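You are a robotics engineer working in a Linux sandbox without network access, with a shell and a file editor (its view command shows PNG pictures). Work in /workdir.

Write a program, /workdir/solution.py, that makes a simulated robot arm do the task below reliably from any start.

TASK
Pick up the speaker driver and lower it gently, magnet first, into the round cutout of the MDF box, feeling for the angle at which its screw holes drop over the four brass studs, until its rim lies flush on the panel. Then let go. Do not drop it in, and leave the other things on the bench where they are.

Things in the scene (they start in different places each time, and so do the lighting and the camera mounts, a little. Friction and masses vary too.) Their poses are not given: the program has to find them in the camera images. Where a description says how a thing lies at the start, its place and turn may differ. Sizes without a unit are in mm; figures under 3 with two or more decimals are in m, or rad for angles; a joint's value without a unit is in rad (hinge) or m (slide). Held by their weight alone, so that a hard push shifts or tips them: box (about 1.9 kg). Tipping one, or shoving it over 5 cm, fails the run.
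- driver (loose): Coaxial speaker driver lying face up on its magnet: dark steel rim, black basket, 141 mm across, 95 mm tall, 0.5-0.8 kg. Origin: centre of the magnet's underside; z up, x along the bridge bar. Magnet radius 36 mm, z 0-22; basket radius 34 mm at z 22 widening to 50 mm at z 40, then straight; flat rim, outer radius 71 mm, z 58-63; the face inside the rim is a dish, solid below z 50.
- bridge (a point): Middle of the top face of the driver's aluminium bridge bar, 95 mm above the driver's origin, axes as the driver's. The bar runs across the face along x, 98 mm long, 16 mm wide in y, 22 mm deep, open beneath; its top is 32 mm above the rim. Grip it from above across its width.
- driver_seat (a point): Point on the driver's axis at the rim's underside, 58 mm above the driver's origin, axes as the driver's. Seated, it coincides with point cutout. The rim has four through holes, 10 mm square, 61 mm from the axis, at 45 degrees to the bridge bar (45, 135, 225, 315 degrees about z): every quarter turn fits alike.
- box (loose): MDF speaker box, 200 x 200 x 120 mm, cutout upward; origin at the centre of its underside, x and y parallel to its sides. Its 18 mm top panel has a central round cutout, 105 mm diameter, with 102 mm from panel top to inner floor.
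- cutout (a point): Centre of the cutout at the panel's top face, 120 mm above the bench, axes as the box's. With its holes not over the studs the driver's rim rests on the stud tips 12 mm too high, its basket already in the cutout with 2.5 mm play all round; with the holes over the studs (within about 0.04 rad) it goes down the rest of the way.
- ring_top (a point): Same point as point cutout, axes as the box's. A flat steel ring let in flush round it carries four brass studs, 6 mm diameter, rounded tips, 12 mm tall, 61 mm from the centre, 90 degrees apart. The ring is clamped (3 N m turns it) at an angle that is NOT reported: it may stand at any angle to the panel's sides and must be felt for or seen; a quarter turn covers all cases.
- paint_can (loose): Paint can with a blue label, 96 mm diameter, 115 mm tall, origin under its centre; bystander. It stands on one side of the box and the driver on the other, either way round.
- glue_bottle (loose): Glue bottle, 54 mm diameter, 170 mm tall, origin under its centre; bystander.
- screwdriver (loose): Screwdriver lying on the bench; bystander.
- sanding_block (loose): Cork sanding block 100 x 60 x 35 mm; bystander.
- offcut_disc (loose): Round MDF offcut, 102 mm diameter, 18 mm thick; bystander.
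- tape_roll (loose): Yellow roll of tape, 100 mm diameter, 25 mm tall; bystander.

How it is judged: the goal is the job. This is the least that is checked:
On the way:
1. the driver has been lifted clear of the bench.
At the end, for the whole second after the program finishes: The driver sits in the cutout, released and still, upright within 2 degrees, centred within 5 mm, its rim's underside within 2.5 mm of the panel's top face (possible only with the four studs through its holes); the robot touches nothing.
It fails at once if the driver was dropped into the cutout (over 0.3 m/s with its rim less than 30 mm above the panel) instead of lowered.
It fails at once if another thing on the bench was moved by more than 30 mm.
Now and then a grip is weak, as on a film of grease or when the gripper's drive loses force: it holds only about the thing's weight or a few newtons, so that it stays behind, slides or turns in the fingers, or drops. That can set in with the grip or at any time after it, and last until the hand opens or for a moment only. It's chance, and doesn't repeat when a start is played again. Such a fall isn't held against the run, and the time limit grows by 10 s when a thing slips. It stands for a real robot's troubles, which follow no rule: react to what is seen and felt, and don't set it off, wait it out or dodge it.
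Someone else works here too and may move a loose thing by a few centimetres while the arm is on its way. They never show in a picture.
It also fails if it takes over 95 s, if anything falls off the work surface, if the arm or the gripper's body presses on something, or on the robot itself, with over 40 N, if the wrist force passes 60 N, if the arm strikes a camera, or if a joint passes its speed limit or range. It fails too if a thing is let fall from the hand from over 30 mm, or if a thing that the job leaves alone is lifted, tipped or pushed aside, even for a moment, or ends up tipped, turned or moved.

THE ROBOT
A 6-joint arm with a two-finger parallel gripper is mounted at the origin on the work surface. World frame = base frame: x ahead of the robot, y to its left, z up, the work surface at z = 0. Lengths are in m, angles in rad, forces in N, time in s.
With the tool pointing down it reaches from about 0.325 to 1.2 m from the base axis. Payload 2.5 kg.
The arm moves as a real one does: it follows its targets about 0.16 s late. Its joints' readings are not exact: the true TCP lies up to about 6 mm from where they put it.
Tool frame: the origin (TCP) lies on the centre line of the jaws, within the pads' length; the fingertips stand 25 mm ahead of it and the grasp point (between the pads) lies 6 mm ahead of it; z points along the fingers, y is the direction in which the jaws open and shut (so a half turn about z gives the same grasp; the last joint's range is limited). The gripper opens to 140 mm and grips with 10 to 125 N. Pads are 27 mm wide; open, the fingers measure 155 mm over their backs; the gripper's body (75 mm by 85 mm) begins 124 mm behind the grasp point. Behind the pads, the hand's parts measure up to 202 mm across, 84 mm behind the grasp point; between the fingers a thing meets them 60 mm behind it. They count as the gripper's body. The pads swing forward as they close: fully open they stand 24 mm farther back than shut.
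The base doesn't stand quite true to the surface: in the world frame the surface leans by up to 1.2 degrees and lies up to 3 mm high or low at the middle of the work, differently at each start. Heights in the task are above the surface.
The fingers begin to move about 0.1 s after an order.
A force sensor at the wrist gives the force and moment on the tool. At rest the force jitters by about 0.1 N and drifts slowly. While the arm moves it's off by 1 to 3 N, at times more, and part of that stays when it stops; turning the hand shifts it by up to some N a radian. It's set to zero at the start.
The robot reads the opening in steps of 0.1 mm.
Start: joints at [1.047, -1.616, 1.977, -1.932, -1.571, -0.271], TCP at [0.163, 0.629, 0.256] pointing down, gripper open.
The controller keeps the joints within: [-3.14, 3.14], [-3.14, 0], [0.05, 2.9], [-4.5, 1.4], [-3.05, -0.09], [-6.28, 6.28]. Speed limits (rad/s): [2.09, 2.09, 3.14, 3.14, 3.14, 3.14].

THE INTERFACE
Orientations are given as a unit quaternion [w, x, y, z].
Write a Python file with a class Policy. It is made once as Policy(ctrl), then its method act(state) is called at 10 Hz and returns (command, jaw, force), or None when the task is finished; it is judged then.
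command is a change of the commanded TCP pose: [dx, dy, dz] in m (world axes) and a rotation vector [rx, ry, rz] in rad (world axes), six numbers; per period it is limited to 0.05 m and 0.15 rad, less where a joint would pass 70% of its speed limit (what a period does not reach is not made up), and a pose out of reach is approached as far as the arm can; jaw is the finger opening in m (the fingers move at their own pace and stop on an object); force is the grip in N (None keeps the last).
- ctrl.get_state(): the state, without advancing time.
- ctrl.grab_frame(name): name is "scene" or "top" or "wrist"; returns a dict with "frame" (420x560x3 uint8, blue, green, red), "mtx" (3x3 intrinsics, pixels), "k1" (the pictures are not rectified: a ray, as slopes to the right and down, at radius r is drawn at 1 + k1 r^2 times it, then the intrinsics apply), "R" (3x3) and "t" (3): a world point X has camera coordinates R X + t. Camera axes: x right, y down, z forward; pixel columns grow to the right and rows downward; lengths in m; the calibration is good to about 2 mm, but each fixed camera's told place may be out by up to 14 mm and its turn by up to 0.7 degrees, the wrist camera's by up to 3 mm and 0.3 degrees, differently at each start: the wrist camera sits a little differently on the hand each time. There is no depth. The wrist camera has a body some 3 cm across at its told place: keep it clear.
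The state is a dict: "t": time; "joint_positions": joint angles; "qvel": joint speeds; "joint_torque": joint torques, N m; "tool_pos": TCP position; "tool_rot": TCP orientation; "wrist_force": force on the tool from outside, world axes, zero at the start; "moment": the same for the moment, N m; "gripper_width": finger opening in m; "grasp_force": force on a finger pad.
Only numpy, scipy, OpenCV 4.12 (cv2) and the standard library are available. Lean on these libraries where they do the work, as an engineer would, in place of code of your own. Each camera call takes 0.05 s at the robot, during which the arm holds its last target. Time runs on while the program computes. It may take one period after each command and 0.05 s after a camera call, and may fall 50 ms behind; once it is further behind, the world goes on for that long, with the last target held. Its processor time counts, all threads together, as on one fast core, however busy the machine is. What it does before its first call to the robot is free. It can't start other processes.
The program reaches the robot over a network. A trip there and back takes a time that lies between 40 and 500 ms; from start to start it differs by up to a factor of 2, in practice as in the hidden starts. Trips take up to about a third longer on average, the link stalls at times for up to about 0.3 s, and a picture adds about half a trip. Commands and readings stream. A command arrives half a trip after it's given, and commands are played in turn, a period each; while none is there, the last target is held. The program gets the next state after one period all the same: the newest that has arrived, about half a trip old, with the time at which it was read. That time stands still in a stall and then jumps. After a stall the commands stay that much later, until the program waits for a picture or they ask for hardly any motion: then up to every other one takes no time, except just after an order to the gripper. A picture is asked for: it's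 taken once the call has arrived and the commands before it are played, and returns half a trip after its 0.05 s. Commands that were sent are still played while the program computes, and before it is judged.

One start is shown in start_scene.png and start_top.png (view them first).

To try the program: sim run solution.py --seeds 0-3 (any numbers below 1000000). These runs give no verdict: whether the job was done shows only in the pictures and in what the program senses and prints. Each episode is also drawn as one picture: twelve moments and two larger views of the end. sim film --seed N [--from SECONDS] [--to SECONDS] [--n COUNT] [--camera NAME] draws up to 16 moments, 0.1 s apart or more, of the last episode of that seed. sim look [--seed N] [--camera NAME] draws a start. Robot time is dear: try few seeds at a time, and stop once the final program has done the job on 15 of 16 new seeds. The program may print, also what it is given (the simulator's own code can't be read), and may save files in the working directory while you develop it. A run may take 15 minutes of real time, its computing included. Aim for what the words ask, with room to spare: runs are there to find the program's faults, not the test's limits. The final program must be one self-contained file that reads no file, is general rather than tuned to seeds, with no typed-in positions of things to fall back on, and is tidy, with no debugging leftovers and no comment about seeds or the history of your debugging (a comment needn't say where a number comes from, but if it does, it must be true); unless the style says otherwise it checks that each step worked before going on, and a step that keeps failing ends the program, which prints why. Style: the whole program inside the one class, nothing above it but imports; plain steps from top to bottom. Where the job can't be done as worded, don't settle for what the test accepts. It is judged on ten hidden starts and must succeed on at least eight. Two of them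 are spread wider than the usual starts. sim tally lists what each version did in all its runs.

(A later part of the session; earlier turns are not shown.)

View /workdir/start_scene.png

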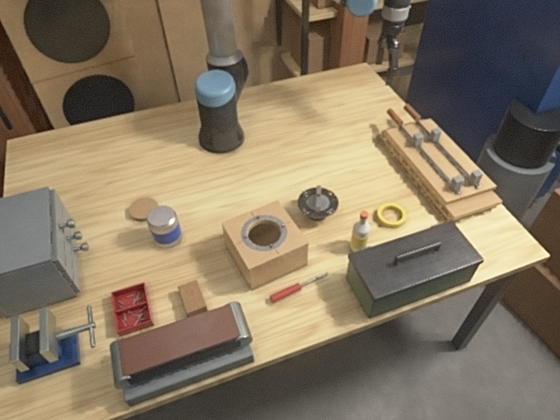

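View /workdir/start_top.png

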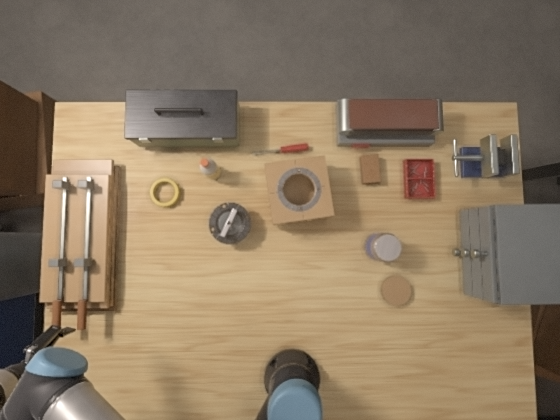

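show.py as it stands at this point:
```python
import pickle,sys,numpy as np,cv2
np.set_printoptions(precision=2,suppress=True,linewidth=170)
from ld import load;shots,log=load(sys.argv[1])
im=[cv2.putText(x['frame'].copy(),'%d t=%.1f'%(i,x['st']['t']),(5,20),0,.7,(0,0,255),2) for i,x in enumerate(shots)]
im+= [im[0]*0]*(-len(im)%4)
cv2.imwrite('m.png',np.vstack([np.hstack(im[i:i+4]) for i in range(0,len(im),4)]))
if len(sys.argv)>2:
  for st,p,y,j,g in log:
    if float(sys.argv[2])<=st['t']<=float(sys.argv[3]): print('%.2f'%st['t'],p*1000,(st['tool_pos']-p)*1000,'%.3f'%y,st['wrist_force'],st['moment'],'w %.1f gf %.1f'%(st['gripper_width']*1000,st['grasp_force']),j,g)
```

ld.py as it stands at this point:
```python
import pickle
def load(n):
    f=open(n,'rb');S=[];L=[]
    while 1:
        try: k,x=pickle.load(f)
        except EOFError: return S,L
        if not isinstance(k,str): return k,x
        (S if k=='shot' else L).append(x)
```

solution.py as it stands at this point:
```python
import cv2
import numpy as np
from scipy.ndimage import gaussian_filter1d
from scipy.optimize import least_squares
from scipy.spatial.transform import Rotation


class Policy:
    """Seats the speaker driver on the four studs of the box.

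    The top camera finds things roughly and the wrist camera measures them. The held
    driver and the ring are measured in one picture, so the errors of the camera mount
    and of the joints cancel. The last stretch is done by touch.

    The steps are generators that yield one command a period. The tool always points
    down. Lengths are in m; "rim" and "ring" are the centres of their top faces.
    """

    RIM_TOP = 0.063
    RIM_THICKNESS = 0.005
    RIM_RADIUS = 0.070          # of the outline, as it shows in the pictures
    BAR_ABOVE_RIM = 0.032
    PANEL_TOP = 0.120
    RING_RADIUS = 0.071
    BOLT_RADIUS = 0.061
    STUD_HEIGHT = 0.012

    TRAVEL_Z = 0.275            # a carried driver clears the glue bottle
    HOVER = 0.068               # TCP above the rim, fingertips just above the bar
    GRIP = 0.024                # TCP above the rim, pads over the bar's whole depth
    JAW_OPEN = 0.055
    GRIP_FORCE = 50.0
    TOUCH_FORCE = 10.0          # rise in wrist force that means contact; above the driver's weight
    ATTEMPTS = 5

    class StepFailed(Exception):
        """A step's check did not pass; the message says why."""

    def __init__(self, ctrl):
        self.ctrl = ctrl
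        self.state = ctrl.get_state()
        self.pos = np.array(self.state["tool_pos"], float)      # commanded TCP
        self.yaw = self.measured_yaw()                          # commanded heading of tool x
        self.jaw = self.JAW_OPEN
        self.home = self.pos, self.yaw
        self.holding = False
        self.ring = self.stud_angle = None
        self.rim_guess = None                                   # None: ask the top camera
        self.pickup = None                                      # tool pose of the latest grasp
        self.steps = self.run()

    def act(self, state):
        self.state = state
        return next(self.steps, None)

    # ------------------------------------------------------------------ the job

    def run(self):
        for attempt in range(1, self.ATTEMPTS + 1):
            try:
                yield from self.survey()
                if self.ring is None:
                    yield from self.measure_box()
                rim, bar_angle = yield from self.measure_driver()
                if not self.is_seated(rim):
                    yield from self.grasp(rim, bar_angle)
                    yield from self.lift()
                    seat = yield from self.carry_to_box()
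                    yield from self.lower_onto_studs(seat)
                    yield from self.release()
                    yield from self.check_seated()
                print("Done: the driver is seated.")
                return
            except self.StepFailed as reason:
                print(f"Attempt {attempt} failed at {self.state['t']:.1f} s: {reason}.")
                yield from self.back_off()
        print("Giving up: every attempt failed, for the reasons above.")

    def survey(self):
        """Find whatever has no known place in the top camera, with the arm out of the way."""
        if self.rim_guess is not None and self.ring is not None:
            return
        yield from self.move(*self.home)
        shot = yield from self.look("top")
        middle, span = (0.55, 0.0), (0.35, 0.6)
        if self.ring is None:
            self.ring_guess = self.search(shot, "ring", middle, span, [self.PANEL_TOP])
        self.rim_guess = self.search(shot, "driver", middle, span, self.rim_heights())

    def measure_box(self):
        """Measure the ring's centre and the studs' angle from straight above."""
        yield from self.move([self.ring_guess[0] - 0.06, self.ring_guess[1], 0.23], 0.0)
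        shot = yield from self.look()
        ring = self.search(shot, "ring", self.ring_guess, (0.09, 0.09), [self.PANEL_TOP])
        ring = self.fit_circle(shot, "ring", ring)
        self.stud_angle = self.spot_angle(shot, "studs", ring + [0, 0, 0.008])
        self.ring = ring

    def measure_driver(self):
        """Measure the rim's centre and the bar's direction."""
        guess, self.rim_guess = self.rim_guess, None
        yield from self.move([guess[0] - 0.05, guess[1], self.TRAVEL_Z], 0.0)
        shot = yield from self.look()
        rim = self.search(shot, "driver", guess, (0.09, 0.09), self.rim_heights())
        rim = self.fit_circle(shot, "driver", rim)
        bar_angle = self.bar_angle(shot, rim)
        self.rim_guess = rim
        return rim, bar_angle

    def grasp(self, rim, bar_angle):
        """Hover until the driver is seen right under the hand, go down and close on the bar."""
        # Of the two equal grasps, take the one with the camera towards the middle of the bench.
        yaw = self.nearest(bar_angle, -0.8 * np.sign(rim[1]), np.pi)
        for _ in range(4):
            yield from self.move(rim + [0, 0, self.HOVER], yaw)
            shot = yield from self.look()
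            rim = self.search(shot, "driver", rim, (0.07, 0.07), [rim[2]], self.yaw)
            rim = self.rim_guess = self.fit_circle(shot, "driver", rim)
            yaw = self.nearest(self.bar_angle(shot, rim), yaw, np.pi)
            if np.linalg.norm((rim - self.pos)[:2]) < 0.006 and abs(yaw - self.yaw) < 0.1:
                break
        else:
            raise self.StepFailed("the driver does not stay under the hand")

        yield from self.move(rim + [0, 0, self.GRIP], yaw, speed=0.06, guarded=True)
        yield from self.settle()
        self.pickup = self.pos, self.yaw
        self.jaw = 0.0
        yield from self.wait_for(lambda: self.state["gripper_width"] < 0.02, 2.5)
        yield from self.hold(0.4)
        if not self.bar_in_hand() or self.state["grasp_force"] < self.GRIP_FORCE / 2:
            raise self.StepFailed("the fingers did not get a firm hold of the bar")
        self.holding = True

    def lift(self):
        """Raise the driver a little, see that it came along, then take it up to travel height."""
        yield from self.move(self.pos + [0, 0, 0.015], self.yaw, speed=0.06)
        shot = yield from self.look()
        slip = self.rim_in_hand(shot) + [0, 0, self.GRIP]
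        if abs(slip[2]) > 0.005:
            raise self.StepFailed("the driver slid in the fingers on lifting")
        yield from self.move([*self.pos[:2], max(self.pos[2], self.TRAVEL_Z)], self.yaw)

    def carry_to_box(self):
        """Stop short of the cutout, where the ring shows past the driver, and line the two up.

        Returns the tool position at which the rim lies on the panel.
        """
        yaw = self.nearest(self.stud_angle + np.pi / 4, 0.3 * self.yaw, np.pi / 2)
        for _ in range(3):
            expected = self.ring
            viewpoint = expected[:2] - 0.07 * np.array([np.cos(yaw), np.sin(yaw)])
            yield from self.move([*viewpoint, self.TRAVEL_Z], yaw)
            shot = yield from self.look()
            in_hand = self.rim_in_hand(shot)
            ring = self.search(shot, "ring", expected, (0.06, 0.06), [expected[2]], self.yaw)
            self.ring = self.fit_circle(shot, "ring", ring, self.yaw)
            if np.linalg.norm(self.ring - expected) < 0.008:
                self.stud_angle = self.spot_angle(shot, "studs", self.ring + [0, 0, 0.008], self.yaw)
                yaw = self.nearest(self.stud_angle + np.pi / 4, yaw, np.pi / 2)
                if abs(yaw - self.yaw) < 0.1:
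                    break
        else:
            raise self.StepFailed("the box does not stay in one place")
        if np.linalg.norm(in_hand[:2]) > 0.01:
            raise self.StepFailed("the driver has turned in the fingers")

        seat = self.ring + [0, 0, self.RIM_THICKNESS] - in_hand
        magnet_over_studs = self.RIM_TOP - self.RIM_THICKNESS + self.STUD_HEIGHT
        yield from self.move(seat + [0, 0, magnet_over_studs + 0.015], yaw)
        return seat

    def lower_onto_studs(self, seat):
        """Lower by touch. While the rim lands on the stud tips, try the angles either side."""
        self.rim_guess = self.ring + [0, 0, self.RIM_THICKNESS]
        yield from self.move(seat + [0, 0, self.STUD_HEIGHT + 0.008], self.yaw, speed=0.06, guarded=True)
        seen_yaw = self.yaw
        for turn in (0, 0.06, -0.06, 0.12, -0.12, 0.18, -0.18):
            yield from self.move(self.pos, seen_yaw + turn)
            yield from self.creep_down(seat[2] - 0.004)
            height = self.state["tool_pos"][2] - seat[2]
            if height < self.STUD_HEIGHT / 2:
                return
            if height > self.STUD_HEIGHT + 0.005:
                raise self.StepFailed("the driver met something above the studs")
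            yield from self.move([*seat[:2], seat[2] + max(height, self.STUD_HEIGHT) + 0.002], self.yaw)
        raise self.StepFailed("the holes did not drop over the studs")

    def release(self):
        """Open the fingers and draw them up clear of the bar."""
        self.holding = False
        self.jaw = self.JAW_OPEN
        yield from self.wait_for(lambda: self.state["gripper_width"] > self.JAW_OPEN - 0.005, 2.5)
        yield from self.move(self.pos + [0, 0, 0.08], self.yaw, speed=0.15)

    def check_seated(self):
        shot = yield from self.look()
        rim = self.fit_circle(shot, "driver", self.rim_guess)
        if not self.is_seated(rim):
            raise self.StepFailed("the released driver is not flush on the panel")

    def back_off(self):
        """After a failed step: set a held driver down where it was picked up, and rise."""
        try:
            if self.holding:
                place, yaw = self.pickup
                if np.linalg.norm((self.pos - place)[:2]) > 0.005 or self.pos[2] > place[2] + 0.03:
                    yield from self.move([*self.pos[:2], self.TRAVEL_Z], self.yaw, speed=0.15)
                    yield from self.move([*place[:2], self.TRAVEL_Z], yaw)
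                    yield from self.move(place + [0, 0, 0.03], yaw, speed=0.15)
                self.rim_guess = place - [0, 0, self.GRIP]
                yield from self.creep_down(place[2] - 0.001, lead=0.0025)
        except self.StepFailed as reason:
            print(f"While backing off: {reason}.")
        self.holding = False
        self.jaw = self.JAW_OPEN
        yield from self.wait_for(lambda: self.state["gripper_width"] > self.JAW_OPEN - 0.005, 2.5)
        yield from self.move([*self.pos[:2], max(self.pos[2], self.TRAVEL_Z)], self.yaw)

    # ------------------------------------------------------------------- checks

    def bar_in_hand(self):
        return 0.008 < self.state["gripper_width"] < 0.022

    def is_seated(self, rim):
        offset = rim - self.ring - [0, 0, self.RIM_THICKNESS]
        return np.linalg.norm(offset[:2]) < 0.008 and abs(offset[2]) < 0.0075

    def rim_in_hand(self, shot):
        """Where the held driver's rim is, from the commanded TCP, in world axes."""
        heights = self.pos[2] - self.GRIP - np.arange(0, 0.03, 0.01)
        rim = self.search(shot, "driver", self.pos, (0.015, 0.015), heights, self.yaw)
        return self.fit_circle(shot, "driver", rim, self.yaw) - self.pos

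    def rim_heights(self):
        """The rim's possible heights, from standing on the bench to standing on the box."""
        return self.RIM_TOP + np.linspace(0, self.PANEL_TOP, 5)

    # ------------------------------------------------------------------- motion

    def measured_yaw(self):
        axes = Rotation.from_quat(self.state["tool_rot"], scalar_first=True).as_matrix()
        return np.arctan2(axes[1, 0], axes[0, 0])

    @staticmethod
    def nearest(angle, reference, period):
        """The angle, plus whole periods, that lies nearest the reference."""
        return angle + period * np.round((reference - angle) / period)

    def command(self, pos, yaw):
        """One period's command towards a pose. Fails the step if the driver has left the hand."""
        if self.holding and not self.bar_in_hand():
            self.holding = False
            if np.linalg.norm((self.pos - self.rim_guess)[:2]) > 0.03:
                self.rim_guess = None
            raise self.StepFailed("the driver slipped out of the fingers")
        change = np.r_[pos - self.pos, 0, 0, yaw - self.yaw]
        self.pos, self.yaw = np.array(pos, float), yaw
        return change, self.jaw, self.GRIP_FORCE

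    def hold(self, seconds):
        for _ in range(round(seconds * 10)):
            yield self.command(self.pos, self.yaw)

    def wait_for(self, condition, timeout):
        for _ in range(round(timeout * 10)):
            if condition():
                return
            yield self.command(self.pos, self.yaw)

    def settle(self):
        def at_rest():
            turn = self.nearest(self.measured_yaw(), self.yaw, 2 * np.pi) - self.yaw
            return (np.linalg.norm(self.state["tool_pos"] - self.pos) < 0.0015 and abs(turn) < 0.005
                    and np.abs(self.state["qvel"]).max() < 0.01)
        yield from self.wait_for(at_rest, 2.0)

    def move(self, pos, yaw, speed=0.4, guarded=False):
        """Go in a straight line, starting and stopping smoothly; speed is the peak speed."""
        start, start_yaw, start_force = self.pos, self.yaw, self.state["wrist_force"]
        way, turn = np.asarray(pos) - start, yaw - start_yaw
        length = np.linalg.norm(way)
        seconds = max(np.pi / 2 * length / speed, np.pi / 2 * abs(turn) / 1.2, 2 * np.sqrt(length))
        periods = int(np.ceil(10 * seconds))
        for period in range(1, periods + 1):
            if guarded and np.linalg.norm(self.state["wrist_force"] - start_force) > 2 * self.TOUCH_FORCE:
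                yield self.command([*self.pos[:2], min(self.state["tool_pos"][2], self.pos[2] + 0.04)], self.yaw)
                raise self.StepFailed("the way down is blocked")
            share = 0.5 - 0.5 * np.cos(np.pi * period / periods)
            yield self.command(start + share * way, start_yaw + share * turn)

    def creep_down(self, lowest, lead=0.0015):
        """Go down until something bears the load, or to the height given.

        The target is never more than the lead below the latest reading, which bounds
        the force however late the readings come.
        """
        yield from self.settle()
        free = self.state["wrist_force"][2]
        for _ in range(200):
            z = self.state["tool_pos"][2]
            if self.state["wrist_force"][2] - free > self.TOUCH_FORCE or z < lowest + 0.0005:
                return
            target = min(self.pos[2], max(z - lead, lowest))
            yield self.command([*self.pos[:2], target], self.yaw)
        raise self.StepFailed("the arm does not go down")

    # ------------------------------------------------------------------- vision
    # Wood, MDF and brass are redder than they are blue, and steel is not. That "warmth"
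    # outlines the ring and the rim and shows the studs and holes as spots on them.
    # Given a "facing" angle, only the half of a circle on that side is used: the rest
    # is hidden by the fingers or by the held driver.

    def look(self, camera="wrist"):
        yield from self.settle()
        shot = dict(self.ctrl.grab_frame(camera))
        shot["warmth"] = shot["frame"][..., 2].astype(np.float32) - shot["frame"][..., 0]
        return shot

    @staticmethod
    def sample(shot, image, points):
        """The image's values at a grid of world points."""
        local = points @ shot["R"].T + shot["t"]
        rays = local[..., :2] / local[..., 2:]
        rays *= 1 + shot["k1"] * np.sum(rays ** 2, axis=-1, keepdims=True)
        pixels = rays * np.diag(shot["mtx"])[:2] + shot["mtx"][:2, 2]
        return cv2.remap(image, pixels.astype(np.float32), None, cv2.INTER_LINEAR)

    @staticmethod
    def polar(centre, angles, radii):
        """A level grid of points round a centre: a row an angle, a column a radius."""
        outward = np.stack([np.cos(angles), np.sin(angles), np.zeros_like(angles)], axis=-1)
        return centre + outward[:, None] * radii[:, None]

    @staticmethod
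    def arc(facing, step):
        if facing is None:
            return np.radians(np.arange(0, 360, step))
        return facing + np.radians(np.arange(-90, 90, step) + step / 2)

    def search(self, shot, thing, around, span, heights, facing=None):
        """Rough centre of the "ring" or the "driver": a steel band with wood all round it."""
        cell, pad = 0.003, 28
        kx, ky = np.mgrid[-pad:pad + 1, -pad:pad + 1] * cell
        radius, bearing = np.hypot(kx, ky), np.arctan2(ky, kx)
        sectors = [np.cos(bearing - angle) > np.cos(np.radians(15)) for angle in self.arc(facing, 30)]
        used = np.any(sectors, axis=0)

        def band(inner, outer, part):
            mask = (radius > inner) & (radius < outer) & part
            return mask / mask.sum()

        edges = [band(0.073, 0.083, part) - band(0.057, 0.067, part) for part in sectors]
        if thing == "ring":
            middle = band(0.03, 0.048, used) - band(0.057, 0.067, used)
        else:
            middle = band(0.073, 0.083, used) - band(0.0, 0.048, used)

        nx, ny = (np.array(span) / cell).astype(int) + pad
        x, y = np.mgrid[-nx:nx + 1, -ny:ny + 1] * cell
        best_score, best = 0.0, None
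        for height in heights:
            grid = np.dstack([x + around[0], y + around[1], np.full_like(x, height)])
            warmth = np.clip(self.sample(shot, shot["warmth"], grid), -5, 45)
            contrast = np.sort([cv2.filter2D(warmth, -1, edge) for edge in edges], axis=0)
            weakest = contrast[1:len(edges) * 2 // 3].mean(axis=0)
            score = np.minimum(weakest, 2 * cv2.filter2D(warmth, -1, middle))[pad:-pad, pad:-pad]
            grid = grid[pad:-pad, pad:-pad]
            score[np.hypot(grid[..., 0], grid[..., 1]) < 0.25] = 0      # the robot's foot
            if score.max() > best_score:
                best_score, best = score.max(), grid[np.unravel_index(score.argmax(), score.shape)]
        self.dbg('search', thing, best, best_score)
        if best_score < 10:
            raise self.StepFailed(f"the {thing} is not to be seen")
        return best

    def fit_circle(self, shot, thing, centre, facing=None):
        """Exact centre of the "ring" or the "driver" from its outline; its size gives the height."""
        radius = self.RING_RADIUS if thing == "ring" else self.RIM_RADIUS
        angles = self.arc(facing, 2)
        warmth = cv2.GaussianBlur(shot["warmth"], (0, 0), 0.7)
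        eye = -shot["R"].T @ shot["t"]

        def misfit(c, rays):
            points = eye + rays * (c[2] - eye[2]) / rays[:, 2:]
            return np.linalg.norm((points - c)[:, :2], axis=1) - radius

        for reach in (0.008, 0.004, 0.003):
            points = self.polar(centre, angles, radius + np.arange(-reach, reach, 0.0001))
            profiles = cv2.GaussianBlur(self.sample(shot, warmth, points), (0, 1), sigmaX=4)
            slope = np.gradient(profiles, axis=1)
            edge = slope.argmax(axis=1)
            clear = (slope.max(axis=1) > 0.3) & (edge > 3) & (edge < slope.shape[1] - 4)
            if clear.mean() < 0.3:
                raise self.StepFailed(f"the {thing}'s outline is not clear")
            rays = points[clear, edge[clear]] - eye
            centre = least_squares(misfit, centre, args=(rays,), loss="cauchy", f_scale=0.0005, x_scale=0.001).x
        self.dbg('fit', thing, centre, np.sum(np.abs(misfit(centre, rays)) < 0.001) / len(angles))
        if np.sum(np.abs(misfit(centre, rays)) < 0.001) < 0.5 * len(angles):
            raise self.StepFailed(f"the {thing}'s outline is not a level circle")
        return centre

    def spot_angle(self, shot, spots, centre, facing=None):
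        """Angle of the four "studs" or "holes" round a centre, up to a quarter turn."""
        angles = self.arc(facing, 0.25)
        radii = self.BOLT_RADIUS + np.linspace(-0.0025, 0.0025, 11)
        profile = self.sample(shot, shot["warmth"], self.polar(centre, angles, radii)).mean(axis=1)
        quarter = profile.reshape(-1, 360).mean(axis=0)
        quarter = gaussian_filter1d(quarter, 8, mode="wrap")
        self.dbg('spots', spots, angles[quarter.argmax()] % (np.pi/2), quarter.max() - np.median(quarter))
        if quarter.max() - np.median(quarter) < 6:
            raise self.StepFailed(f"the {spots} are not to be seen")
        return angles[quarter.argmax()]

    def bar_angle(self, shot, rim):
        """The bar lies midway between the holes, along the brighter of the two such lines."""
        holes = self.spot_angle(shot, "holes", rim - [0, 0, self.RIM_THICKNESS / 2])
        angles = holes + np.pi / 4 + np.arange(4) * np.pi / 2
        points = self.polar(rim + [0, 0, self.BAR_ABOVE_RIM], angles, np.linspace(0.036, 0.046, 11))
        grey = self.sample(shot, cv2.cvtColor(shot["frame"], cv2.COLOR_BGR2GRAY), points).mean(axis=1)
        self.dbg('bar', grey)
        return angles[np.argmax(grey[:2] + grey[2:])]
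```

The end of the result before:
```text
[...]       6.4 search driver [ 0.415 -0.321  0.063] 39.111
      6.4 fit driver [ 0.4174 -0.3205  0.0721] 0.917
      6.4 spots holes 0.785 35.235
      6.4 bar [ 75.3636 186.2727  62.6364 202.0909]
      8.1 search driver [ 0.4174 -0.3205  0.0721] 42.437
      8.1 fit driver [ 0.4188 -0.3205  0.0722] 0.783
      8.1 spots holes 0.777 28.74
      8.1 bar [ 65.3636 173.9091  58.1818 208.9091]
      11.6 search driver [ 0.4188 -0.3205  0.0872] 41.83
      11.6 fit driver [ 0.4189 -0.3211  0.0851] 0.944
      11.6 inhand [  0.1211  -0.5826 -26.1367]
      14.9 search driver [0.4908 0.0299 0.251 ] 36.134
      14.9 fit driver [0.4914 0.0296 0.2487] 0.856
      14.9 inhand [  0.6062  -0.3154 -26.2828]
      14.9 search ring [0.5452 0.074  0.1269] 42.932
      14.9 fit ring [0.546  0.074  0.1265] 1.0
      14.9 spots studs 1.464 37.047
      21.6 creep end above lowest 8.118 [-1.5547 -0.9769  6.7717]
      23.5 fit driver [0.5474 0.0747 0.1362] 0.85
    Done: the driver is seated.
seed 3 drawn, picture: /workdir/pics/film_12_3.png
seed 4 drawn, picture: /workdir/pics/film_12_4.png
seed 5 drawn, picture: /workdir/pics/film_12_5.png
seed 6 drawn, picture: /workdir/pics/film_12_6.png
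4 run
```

```bash
cd /workdir; python3 show.py d/r_182068878.pkl 19 23; python3 show.py d/r_182068857.pkl 23 25.5; python3 - <<'E'
from ld import load
import cv2,numpy as np
ims=[]
for n in('182069349','182068857','182069855','182068878'):
    S,L=load(f'd/r_{n}.pkl'); ims.append(cv2.resize(S[-1]['frame'][90:330,180:420],None,fx=3,fy=3,interpolation=cv2.INTER_CUBIC))
cv2.imwrite('m.png',np.vstack([np.hstack(ims[:2]),np.hstack(ims[2:])]))
E
```

View /workdir/m.png

View /workdir/pics/film_12_6.png

```text
19.01 [545.43  74.27 171.75] [-0.41  0.08  1.5 ] 0.678 [-0.53 -0.06 -4.8 ] [-0.    0.05  0.01] w 13.5 gf 54.3 0.0 0
19.12 [545.43  74.27 171.14] [-0.41  0.08  1.5 ] 0.678 [-0.11 -0.48 -4.72] [0.01 0.04 0.01] w 13.5 gf 54.3 0.0 0
19.20 [545.43  74.27 170.74] [-0.42  0.08  1.5 ] 0.678 [ 0.12 -0.13 -4.91] [-0.01  0.03  0.02] w 13.5 gf 54.3 0.0 0
19.32 [545.43  74.27 170.18] [-0.41  0.08  1.5 ] 0.678 [ 0.37 -0.12 -4.85] [-0.02  0.05  0.01] w 13.5 gf 54.3 0.0 0
19.43 [545.43  74.27 169.69] [-0.41  0.08  1.5 ] 0.678 [ 0.39 -0.32 -4.73] [-0.02  0.01  0.01] w 13.5 gf 54.3 0.0 0
19.52 [545.43  74.27 169.19] [-0.42  0.08  1.5 ] 0.678 [ 0.14 -0.09 -4.66] [-0.01  0.04  0.02] w 13.5 gf 54.3 0.0 0
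19.62 [545.43  74.27 168.7 ] [-0.41  0.08  1.5 ] 0.678 [ 0.5  -0.21 -4.56] [0.   0.02 0.02] w 13.5 gf 54.3 0.0 0
19.73 [545.43  74.27 168.2 ] [-0.41  0.08  1.5 ] 0.678 [ 0.34 -0.1  -4.84] [-0.02  0.03  0.01] w 13.5 gf 54.3 0.0 0
19.82 [545.43  74.27 167.74] [-0.41  0.08  1.5 ] 0.678 [ 0.35 -0.31 -4.76] [-0.01  0.03  0.02] w 13.5 gf 54.3 0.0 0
19.93 [545.43  74.27 167.2 ] [-0.42  0.08  1.5 ] 0.678 [ 0.23  0.06 -4.7 ] [-0.02  0.04  0.02] w 13.5 gf 54.3 0.0 0
20.02 [545.43  74.27 166.75] [-0.42  0.08  1.5 ] 0.678 [ 0.14  0.   -4.11] [-0.01  0.04  0.01] w 13.5 gf 54.3 0.0 0
20.12 [545.43  74.27 166.26] [-0.42  0.08  1.5 ] 0.678 [ 0.08 -0.14 -4.6 ] [-0.    0.03  0.02] w 13.5 gf 54.3 0.0 0
20.15 [545.43  74.27 166.09] [-0.42  0.08  1.5 ] 0.678 [ 0.33  0.4  -4.43] [-0.    0.03  0.01] w 13.5 gf 54.3 0.0 0
20.15 [545.43  74.27 166.09] [-0.42  0.08  1.5 ] 0.678 [ 0.33  0.4  -4.43] [-0.    0.03  0.01] w 13.5 gf 54.3 0.0 0
20.43 [545.43  74.27 164.93] [-0.43  0.08  1.5 ] 0.678 [ 0.01  0.02 -4.44] [-0.01  0.05  0.01] w 13.5 gf 54.3 0.0 0
20.52 [545.43  74.27 164.75] [-0.41  0.08  1.5 ] 0.678 [-0.17  0.09 -4.52] [-0.01  0.04 -0.01] w 13.5 gf 54.3 0.0 0
20.62 [545.43  74.27 164.37] [-0.42  0.08  1.5 ] 0.678 [ 0.02 -0.42 -4.66] [-0.02  0.04  0.  ] w 13.5 gf 54.3 0.0 0
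20.72 [545.43  74.27 164.  ] [-0.4   0.08  1.5 ] 0.678 [-0.08 -0.48 -4.56] [-0.01  0.03  0.  ] w 13.5 gf 54.3 0.0 0
20.82 [545.43  74.27 163.29] [-0.43  0.08  1.5 ] 0.678 [ 0.03 -0.28 -4.52] [-0.01  0.04 -0.  ] w 13.5 gf 54.3 0.0 0
20.93 [545.43  74.27 162.86] [-0.42  0.08  1.5 ] 0.678 [-0.23 -0.26 -4.87] [0.   0.04 0.01] w 13.5 gf 54.3 0.0 0
21.01 [545.43  74.27 162.55] [-0.42  0.08  1.5 ] 0.678 [-0.22 -0.61 -4.81] [-0.02  0.03  0.01] w 13.5 gf 54.3 0.0 0
21.12 [545.43  74.27 162.08] [-0.41  0.07  1.5 ] 0.678 [ 0.15 -0.7  -4.69] [0.   0.01 0.01] w 13.5 gf 54.3 0.0 0
21.21 [545.43  74.27 161.57] [-0.42  0.08  1.5 ] 0.678 [ 0.01 -0.37 -5.31] [-0.    0.05  0.01] w 13.5 gf 54.3 0.0 0
21.32 [545.43  74.27 161.13] [-0.33  0.06  1.5 ] 0.678 [-0.3  -0.49 -2.11] [0.09 0.22 0.04] w 13.5 gf 54.6 0.0 0
21.42 [545.43  74.27 160.92] [-0.2   0.05  1.5 ] 0.678 [-0.51 -0.65 -0.08] [0.16 0.37 0.05] w 13.5 gf 54.8 0.0 0
21.51 [545.43  74.27 160.69] [-0.06  0.03  1.5 ] 0.678 [-0.85 -0.73  2.87] [0.31 0.56 0.09] w 13.5 gf 55.0 0.0 0
21.62 [545.43  74.27 160.69] [0.16 0.01 1.22] 0.678 [-1.55 -0.98  6.77] [0.5  0.81 0.12] w 13.5 gf 55.2 0.055 0
21.71 [545.43  74.27 160.69] [0.33 0.   1.08] 0.678 [-2.06 -0.42 10.2 ] [0.72 1.04 0.1 ] w 13.5 gf 55.5 0.055 0
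21.82 [545.43  74.27 160.69] [ 0.57 -0.    1.02] 0.678 [-2.24  0.05 13.49] [0.88 1.24 0.07] w 13.5 gf 55.9 0.055 0
21.91 [545.43  74.27 160.69] [ 0.67 -0.    0.97] 0.678 [0.28 0.99 3.86] [0.41 0.13 0.01] w 15.8 gf 10.0 0.055 0
22.02 [545.43  74.27 160.69] [ 0.03 -0.    0.11] 0.678 [ 0.3  -0.13  0.08] [-0.01  0.01  0.02] w 42.1 gf 0.0 0.055 0
22.10 [545.43  74.27 163.1 ] [-0.    0.   -2.39] 0.678 [ 0.12 -0.04  0.03] [-0.   -0.01  0.01] w 54.9 gf 0.0 0.055 0
22.23 [545.43  74.27 170.04] [-0.   -0.   -9.35] 0.678 [ 0.22 -0.27 -0.03] [-0.01  0.01  0.01] w 55.0 gf 0.0 0.055 0
22.32 [545.43  74.27 180.69] [ -0.  -0. -20.] 0.678 [ 0.39 -0.12 -0.09] [-0.    0.    0.01] w 55.0 gf 0.0 0.055 0
22.41 [545.43  74.27 193.74] [ -0.09   0.01 -32.71] 0.678 [ 0.23 -0.13 -0.37] [-0.02  0.02  0.  ] w 55.0 gf 0.0 0.055 0
22.51 [545.43  74.27 207.63] [ -0.13   0.02 -44.37] 0.678 [-0.11 -0.24 -0.52] [ 0.    0.01 -0.  ] w 55.0 gf 0.0 0.055 0
22.61 [545.43  74.27 220.69] [ -0.14   0.02 -51.79] 0.678 [ 0.38 -0.06 -0.56] [0.01 0.01 0.01] w 55.0 gf 0.0 0.055 0
22.72 [545.43  74.27 231.33] [ -0.06   0.01 -52.38] 0.678 [-0.16  0.98 -0.8 ] [-0.    0.01  0.01] w 55.0 gf 0.0 0.055 0
22.82 [545.43  74.27 238.27] [  0.05  -0.01 -47.37] 0.678 [ 0.72  0.21 -0.72] [-0.   -0.   -0.01] w 55.0 gf 0.0 0.055 0
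22.93 [545.43  74.27 240.69] [  0.16  -0.03 -35.57] 0.678 [-0.24  0.51 -0.08] [-0.01  0.02  0.01] w 55.0 gf 0.0 0.055 0
23.04 [561.84  81.41 157.89] [-0.46  0.08  1.5 ] 0.936 [ 0.3   0.71 -5.42] [ 0.01 -0.   -0.01] w 14.3 gf 49.5 0.0 0
23.12 [561.84  81.41 157.51] [-0.46  0.08  1.5 ] 0.936 [-0.02  0.23 -5.45] [0. 0. 0.] w 14.3 gf 49.5 0.0 0
23.23 [561.84  81.41 156.91] [-0.47  0.08  1.5 ] 0.936 [ 0.12  0.61 -5.21] [-0.    0.01 -0.  ] w 14.3 gf 49.5 0.0 0
23.34 [561.84  81.41 156.37] [-0.46  0.08  1.5 ] 0.936 [-0.01  0.32 -5.43] [ 0.02  0.01 -0.01] w 14.3 gf 49.5 0.0 0
23.43 [561.84  81.41 155.93] [-0.46  0.08  1.5 ] 0.936 [-0.12  0.31 -5.31] [ 0.    0.01 -0.01] w 14.3 gf 49.5 0.0 0
23.54 [561.84  81.41 155.41] [-0.46  0.08  1.5 ] 0.936 [-0.08  0.28 -5.59] [ 0.    0.02 -0.  ] w 14.3 gf 49.5 0.0 0
23.65 [561.84  81.41 154.82] [-0.46  0.08  1.5 ] 0.936 [-0.1   0.24 -5.72] [ 0.    0.01 -0.01] w 14.3 gf 49.5 0.0 0
23.74 [561.84  81.41 154.37] [-0.46  0.08  1.5 ] 0.936 [-0.26  0.16 -5.62] [-0.01  0.01 -0.01] w 14.3 gf 49.5 0.0 0
23.83 [561.84  81.41 153.92] [-0.46  0.08  1.5 ] 0.936 [ 0.02  0.07 -5.12] [-0.    0.02  0.  ] w 14.3 gf 49.5 0.0 0
23.94 [561.84  81.41 153.34] [-0.46  0.08  1.5 ] 0.936 [-0.21  0.36 -5.5 ] [-0.01  0.03 -0.01] w 14.3 gf 49.5 0.0 0
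24.03 [561.84  81.41 152.86] [-0.47  0.08  1.5 ] 0.936 [-0.24  0.4  -5.37] [ 0.01  0.02 -0.01] w 14.3 gf 49.5 0.0 0
24.14 [561.84  81.41 152.34] [-0.47  0.08  1.5 ] 0.936 [-0.01  0.47 -4.99] [ 0.03  0.05 -0.01] w 14.3 gf 49.5 0.0 0
24.23 [561.84  81.41 152.02] [-0.35  0.06  1.5 ] 0.936 [-0.67  0.57 -1.52] [-0.    0.38 -0.05] w 14.3 gf 49.8 0.0 0
24.32 [561.84  81.41 151.77] [-0.21  0.03  1.5 ] 0.936 [-1.1   1.24  1.45] [-0.02  0.67 -0.08] w 14.3 gf 50.1 0.0 0
24.44 [561.84  81.41 151.77] [ 0.01 -0.01  1.15] 0.936 [-1.81  1.77  5.33] [-0.05  1.06 -0.14] w 14.3 gf 50.6 0.055 0
24.55 [561.84  81.41 151.77] [ 0.15 -0.01  0.84] 0.936 [-1.43  2.21  6.85] [ 0.02  1.13 -0.14] w 14.3 gf 50.7 0.055 0
24.63 [561.84  81.41 151.77] [ 0.24 -0.01  0.67] 0.936 [-1.42  2.45  6.97] [ 0.16  1.   -0.14] w 14.3 gf 50.8 0.055 0
24.73 [561.84  81.41 151.77] [0.1  0.   0.29] 0.936 [ 0.13  0.51 -0.07] [ 0.03  0.03 -0.  ] w 24.2 gf 0.0 0.055 0
24.85 [561.84  81.41 154.18] [-0.    0.   -2.38] 0.936 [0.18 0.71 0.24] [ 0.01  0.   -0.01] w 52.9 gf 0.0 0.055 0
24.94 [561.84  81.41 161.12] [ 0.    0.   -9.35] 0.936 [0.04 0.43 0.01] [-0.    0.01 -0.  ] w 55.0 gf 0.0 0.055 0
25.04 [561.84  81.41 171.77] [ -0.01   0.   -19.97] 0.936 [-0.05  0.28 -0.02] [0.01 0.01 0.01] w 55.0 gf 0.0 0.055 0
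25.14 [561.84  81.41 184.82] [ -0.08   0.01 -32.13] 0.936 [ 0.08  0.67 -0.44] [ 0.02 -0.    0.01] w 55.0 gf 0.0 0.055 0
25.24 [561.84  81.41 198.71] [ -0.14   0.02 -42.48] 0.936 [ 0.01  0.67 -0.52] [ 0.01  0.01 -0.01] w 55.0 gf 0.0 0.055 0
25.33 [561.84  81.41 211.77] [ -0.12   0.01 -49.1 ] 0.936 [ 0.52 -0.11 -1.47] [0.   0.   0.01] w 55.0 gf 0.0 0.055 0
25.44 [561.84  81.41 222.41] [ -0.02  -0.   -48.62] 0.936 [ 0.06  0.85 -1.21] [0.01 0.01 0.  ] w 55.0 gf 0.0 0.055 0
```

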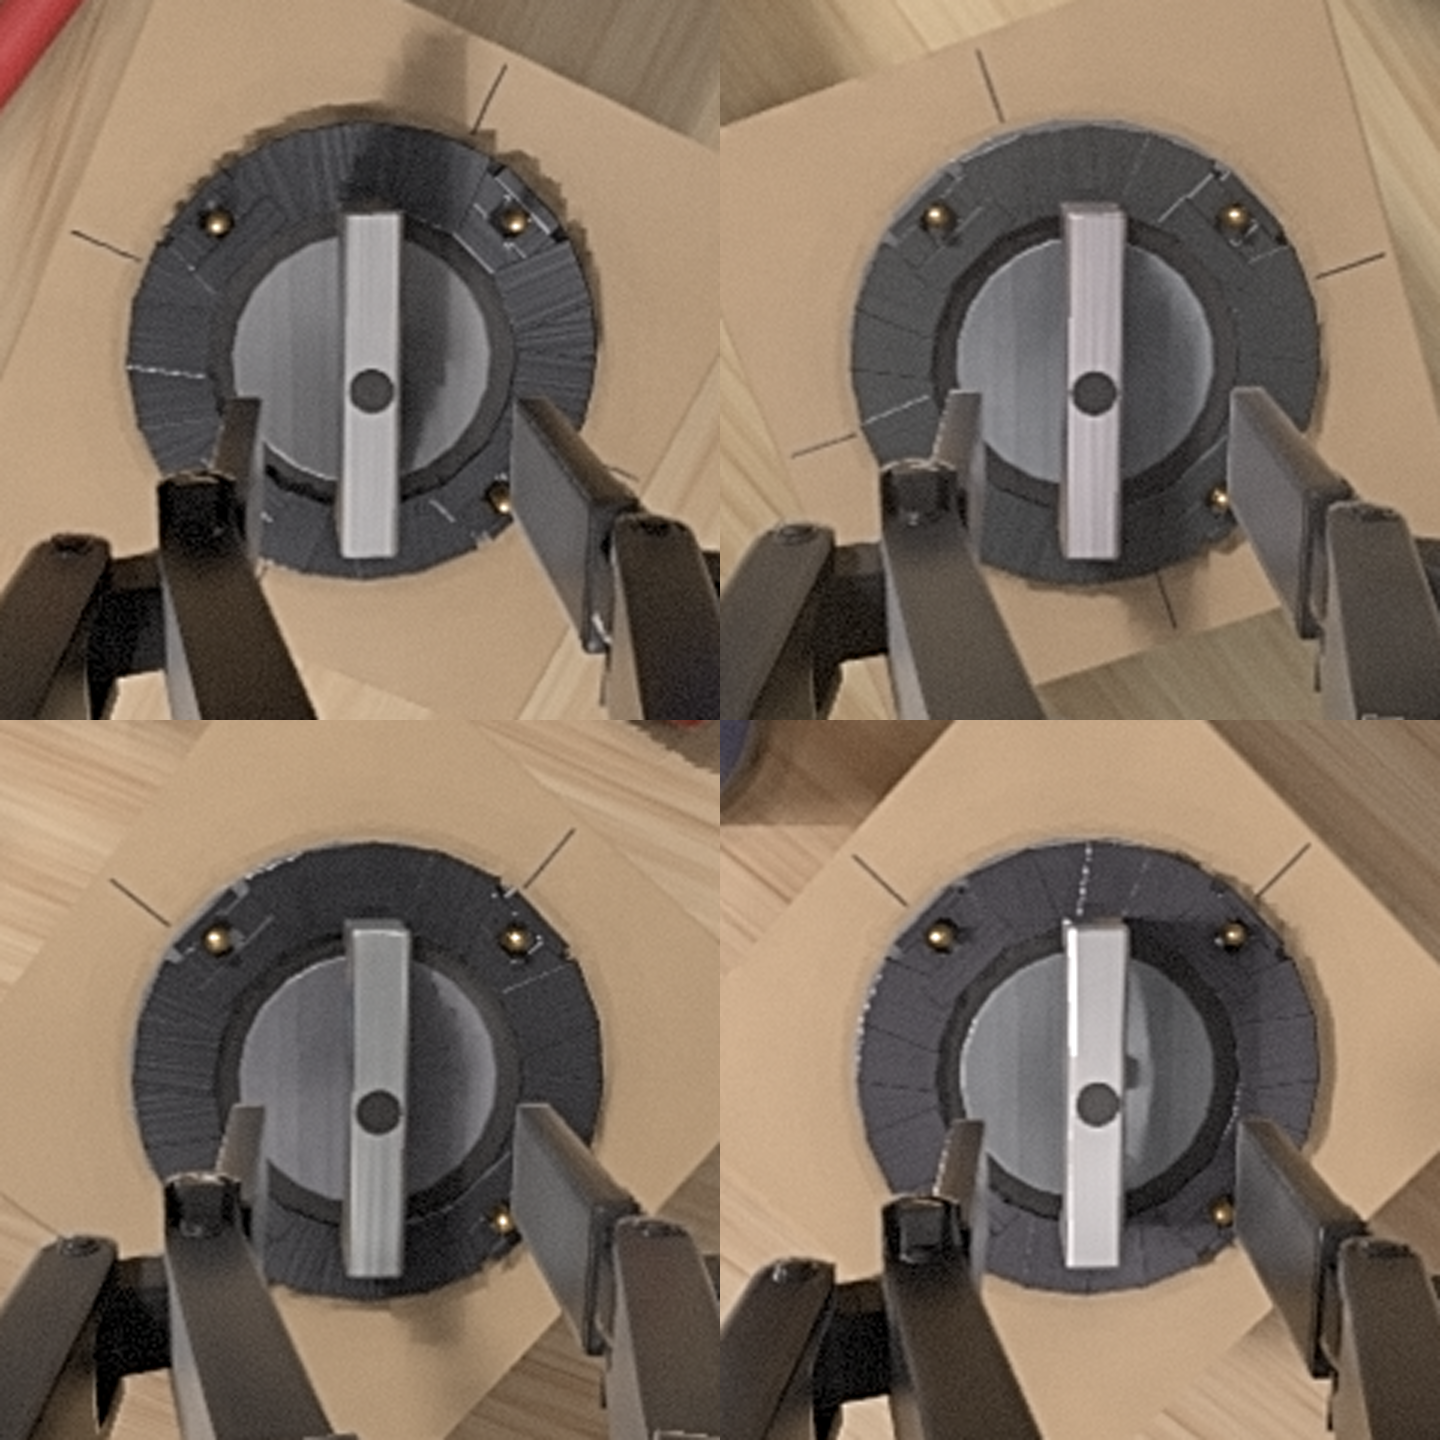

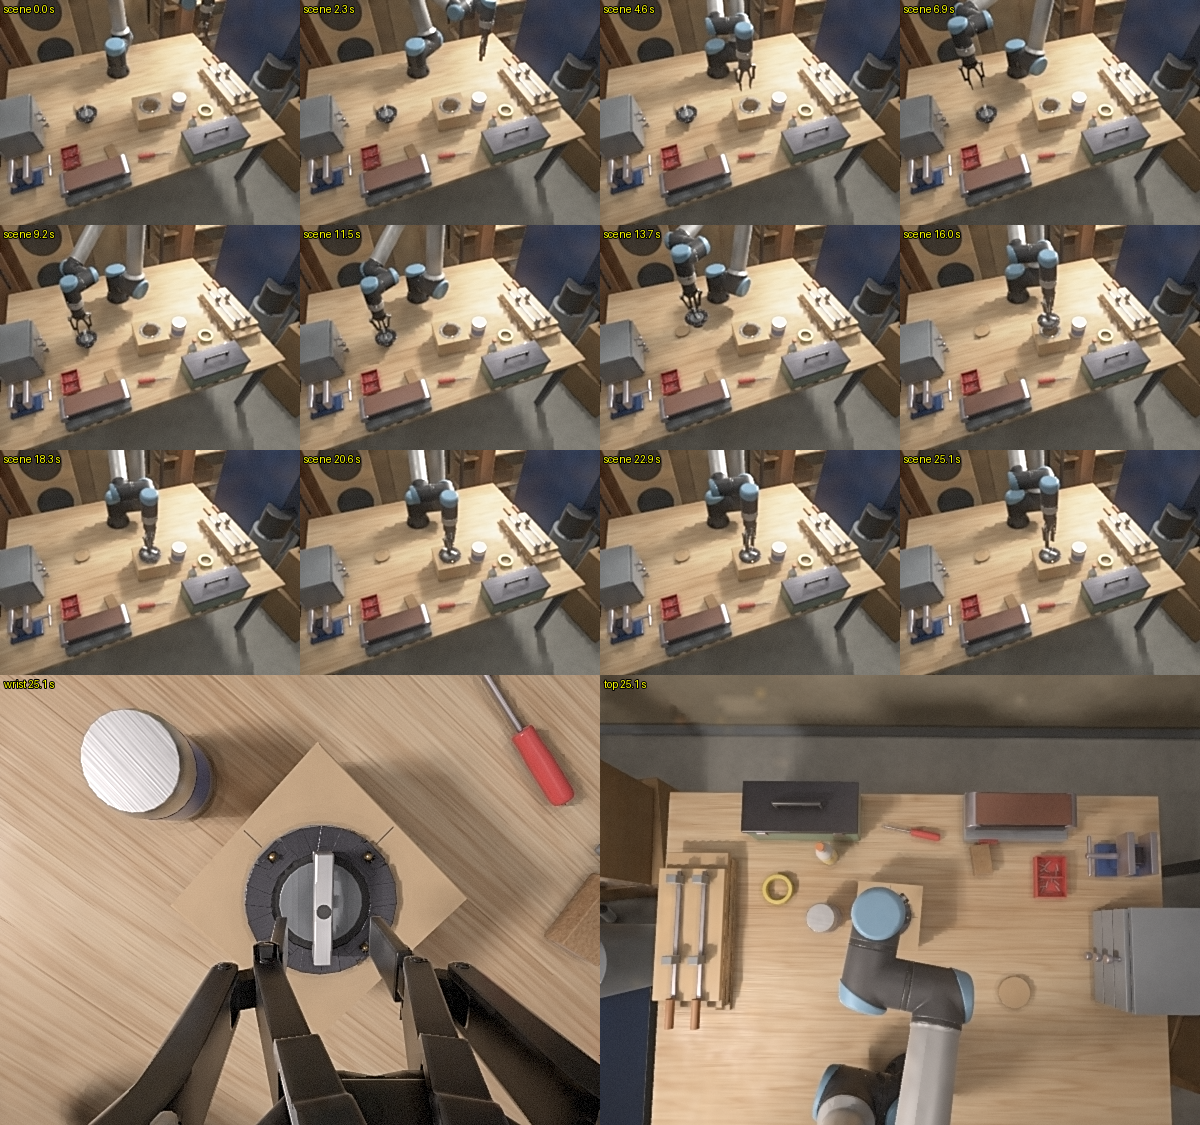

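```bash
cd /workdir; python3 - <<'E'
s=open('solution.py').read()
def rep(a,b):
    global s
    assert s.count(a)==1,a
    s=s.replace(a,b)
rep('''The tool always points
    down. Lengths''','''The tool points down
    throughout. Lengths''')
rep('''    ATTEMPTS = 5
''','''    SENSOR_ABOVE_RIM = 0.25     # lever from the wrist sensor to the held rim
    ATTEMPTS = 5
''')
rep('''        self.jaw = self.JAW_OPEN
        self.home''','''        self.tilt = np.zeros(3)                                 # commanded lean, a rotation vector
        self.jaw = self.JAW_OPEN
        self.home''')
rep('''        self.ring = self.stud_angle = None
''','''        self.ring = self.ring_guess = self.stud_angle = None
''')
rep('''                rim, bar_angle = yield from self.measure_driver()
                if not self.is_seated(rim):
                    yield from self.grasp(rim, bar_angle)
                    yield from self.lift()
                    seat = yield from self.carry_to_box()
                    yield from self.lower_onto_studs(seat)
''','''                shot, rim = yield from self.measure_driver()
                if not self.is_seated(shot, rim):
                    yield from self.grasp(rim, self.bar_angle(shot, rim))
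                    yield from self.lift()
                    seat = yield from self.carry_to_box()
                    free = yield from self.lower_onto_studs(seat)
                    yield from self.lay_flush(free)
''')
rep('''        """Measure the rim's centre and the bar's direction."""''','''        """Look at the driver from above; returns the picture and the rim's centre."""''')
rep('''        rim = self.fit_circle(shot, "driver", rim)
        bar_angle = self.bar_angle(shot, rim)
        self.rim_guess = rim
        return rim, bar_angle
''','''        self.rim_guess = self.fit_circle(shot, "driver", rim)
        return shot, self.rim_guess
''')
a=s.index('    def lower_onto_studs'); b=s.index('    def release')
s=s[:a]+'''    def lower_onto_studs(self, seat):
        """Lower by touch. While the rim lands on the stud tips, try the angles either side.

        Returns the wrench that was read with the driver hanging free.
        """
        self.rim_guess = self.ring + [0, 0, self.RIM_THICKNESS]
        yield from self.move(seat + [0, 0, self.STUD_HEIGHT + 0.009], self.yaw, speed=0.06, guarded=True)
        seen_yaw = self.yaw
        for turn in (0, 0.06, -0.06, 0.12, -0.12, 0.18, -0.18):
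            yield from self.move(self.pos, seen_yaw + turn)
            free = yield from self.creep_down(seat[2] - 0.004)
            gap = self.state["tool_pos"][2] - seat[2]
            if gap > 0.0075:
                # Held up by the studs, or only hanging lower in the fingers than before?
                shot = yield from self.look()
                seen_gap = self.pos[2] + self.rim_in_hand(shot)[2] - self.rim_guess[2]
                gap = seen_gap if seen_gap < gap - 0.005 else gap
            if gap <= 0.0075:
                return free
            if gap > self.STUD_HEIGHT + 0.008:
                raise self.StepFailed("the driver met something above the studs")
            yield from self.move(self.pos + [0, 0, max(self.STUD_HEIGHT - gap, 0) + 0.004], self.yaw)
        raise self.StepFailed("the holes did not drop over the studs")

    def lay_flush(self, free):
        """The panel leans a little, so one edge lands first: tip the rim down about that edge."""
        last_edge = None
        for _ in range(10):
            yield from self.settle()
            force, moment = self.wrench() - free
            if force[2] < self.TOUCH_FORCE / 2:
                return
            pressure_centre = (np.cross([0, 0, 1], moment) - self.SENSOR_ABOVE_RIM * force * [1, 1, 0]) / force[2]
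            offset = np.linalg.norm(pressure_centre)
            edge = pressure_centre / offset
            self.dbg('level', force, pressure_centre, self.tilt)
            if offset < 0.6 * self.RIM_RADIUS or (last_edge is not None and edge @ last_edge < 0):
                return
            last_edge = edge
            tip = 0.007 * np.cross(edge, [0, 0, 1])
            pivot = self.RIM_RADIUS * edge - [0, 0, self.GRIP + self.RIM_THICKNESS]
            yield self.command(self.pos - np.cross(tip, pivot), self.yaw, self.tilt + tip)
            yield from self.hold(0.5)
        raise self.StepFailed("the rim does not come to lie flush")

'''+s[b:]
rep('''        rim = self.fit_circle(shot, "driver", self.rim_guess)
        if not self.is_seated(rim):''','''        rim = self.fit_circle(shot, "driver", self.rim_guess, self.yaw)
        if not self.is_seated(shot, rim):''')
a=s.index('    def is_seated'); b=s.index('    def rim_in_hand')
s=s[:a]+'''    def is_seated(self, shot, rim):
        """Centred on the ring, lower than the stud tips would hold it, and brass in its holes."""
        offset = rim - self.ring - [0, 0, self.RIM_THICKNESS]
        if np.linalg.norm(offset[:2]) > 0.008 or abs(offset[2]) > self.STUD_HEIGHT - 0.002:
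            return False
        try:
            brass = self.spot_angle(shot, "studs", np.r_[rim[:2], self.ring[2] + 0.009], self.yaw)
        except self.StepFailed:
            return False
        return abs(self.nearest(brass, self.stud_angle, np.pi / 2) - self.stud_angle) < 0.04

'''+s[b:]
rep("np.arange(0, 0.03, 0.01)","np.linspace(0, 0.03, 4)")
rep('''    @staticmethod
    def nearest''','''    def wrench(self):
        return np.array([self.state["wrist_force"], self.state["moment"]])

    @staticmethod
    def nearest''')
rep("def command(self, pos, yaw):","def command(self, pos, yaw, tilt):")
rep('''        change = np.r_[pos - self.pos, 0, 0, yaw - self.yaw]
        self.pos, self.yaw = np.array(pos, float), yaw
''','''        turn = (Rotation.from_rotvec(tilt) * Rotation.from_euler("z", yaw - self.yaw)
                * Rotation.from_rotvec(-self.tilt))
        change = np.r_[pos - self.pos, turn.as_rotvec()]
        self.pos, self.yaw, self.tilt = np.array(pos, float), yaw, tilt
''')
s=s.replace("yield self.command(self.pos, self.yaw)","yield self.command(self.pos, self.yaw, self.tilt)")
rep('''                yield self.command([*self.pos[:2], min(self.state["tool_pos"][2], self.pos[2] + 0.04)], self.yaw)
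''','''                back = min(self.state["tool_pos"][2], self.pos[2] + 0.04)
                yield self.command([*self.pos[:2], back], self.yaw, self.tilt)
''')
rep('''start_yaw + share * turn)''','''start_yaw + share * turn, (1 - share) * start_tilt)''')
rep('''        start, start_yaw, start_force = self.pos, self.yaw, self.state["wrist_force"]
''','''        start, start_yaw, start_tilt, start_force = self.pos, self.yaw, self.tilt, self.state["wrist_force"]
''')
rep('''Go in a straight line, starting and stopping smoothly; speed is the peak speed.''','''Go in a straight line to an upright pose, smoothly; speed is the peak speed.''')
rep('''        the force however late the readings come.
''','''        the force however late the readings come. Returns the wrench before the contact.
''')
rep('''        free = self.state["wrist_force"][2]
''','''        free = self.wrench()
''')
rep('''[2] - free > self.TOUCH_FORCE or z < lowest + 0.0005:
                return
''','''[2] - free[0, 2] > self.TOUCH_FORCE or z < lowest + 0.0005:
                return free
''')
rep("target], self.yaw)","target], self.yaw, self.tilt)")
open('solution.py','w').write(s)
w=open('wrap.txt').read()
w=w.replace("yield from super().creep_down(lowest,**k)","r=yield from super().creep_down(lowest,**k)").replace("s.state['wrist_force'])\n","s.state['wrist_force']); return r\n")
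w=w.replace("def dbg(s,*a): print","def dbg(s,*a):\n        if a[0] in('search','bar') and not(a[0]=='search' and a[-1]<20): return\n        print")
open('wrap.txt','w').write(w)
E
python3 -c "
import numpy as np
# sign check: contact at +x edge
r=np.array([.07,0,-.25]);F=np.array([1,2,10.]);M=np.cross(r,F)
print((np.cross([0,0,1],M)-.25*F*[1,1,0])/F[2])
edge=np.array([1.,0,0]);tip=.007*np.cross(edge,[0,0,1]);print(-np.cross(tip,.07*edge))"
```

```text
[ 0.07  0.   -0.  ]
[ 0.      -0.      -0.00049]
```

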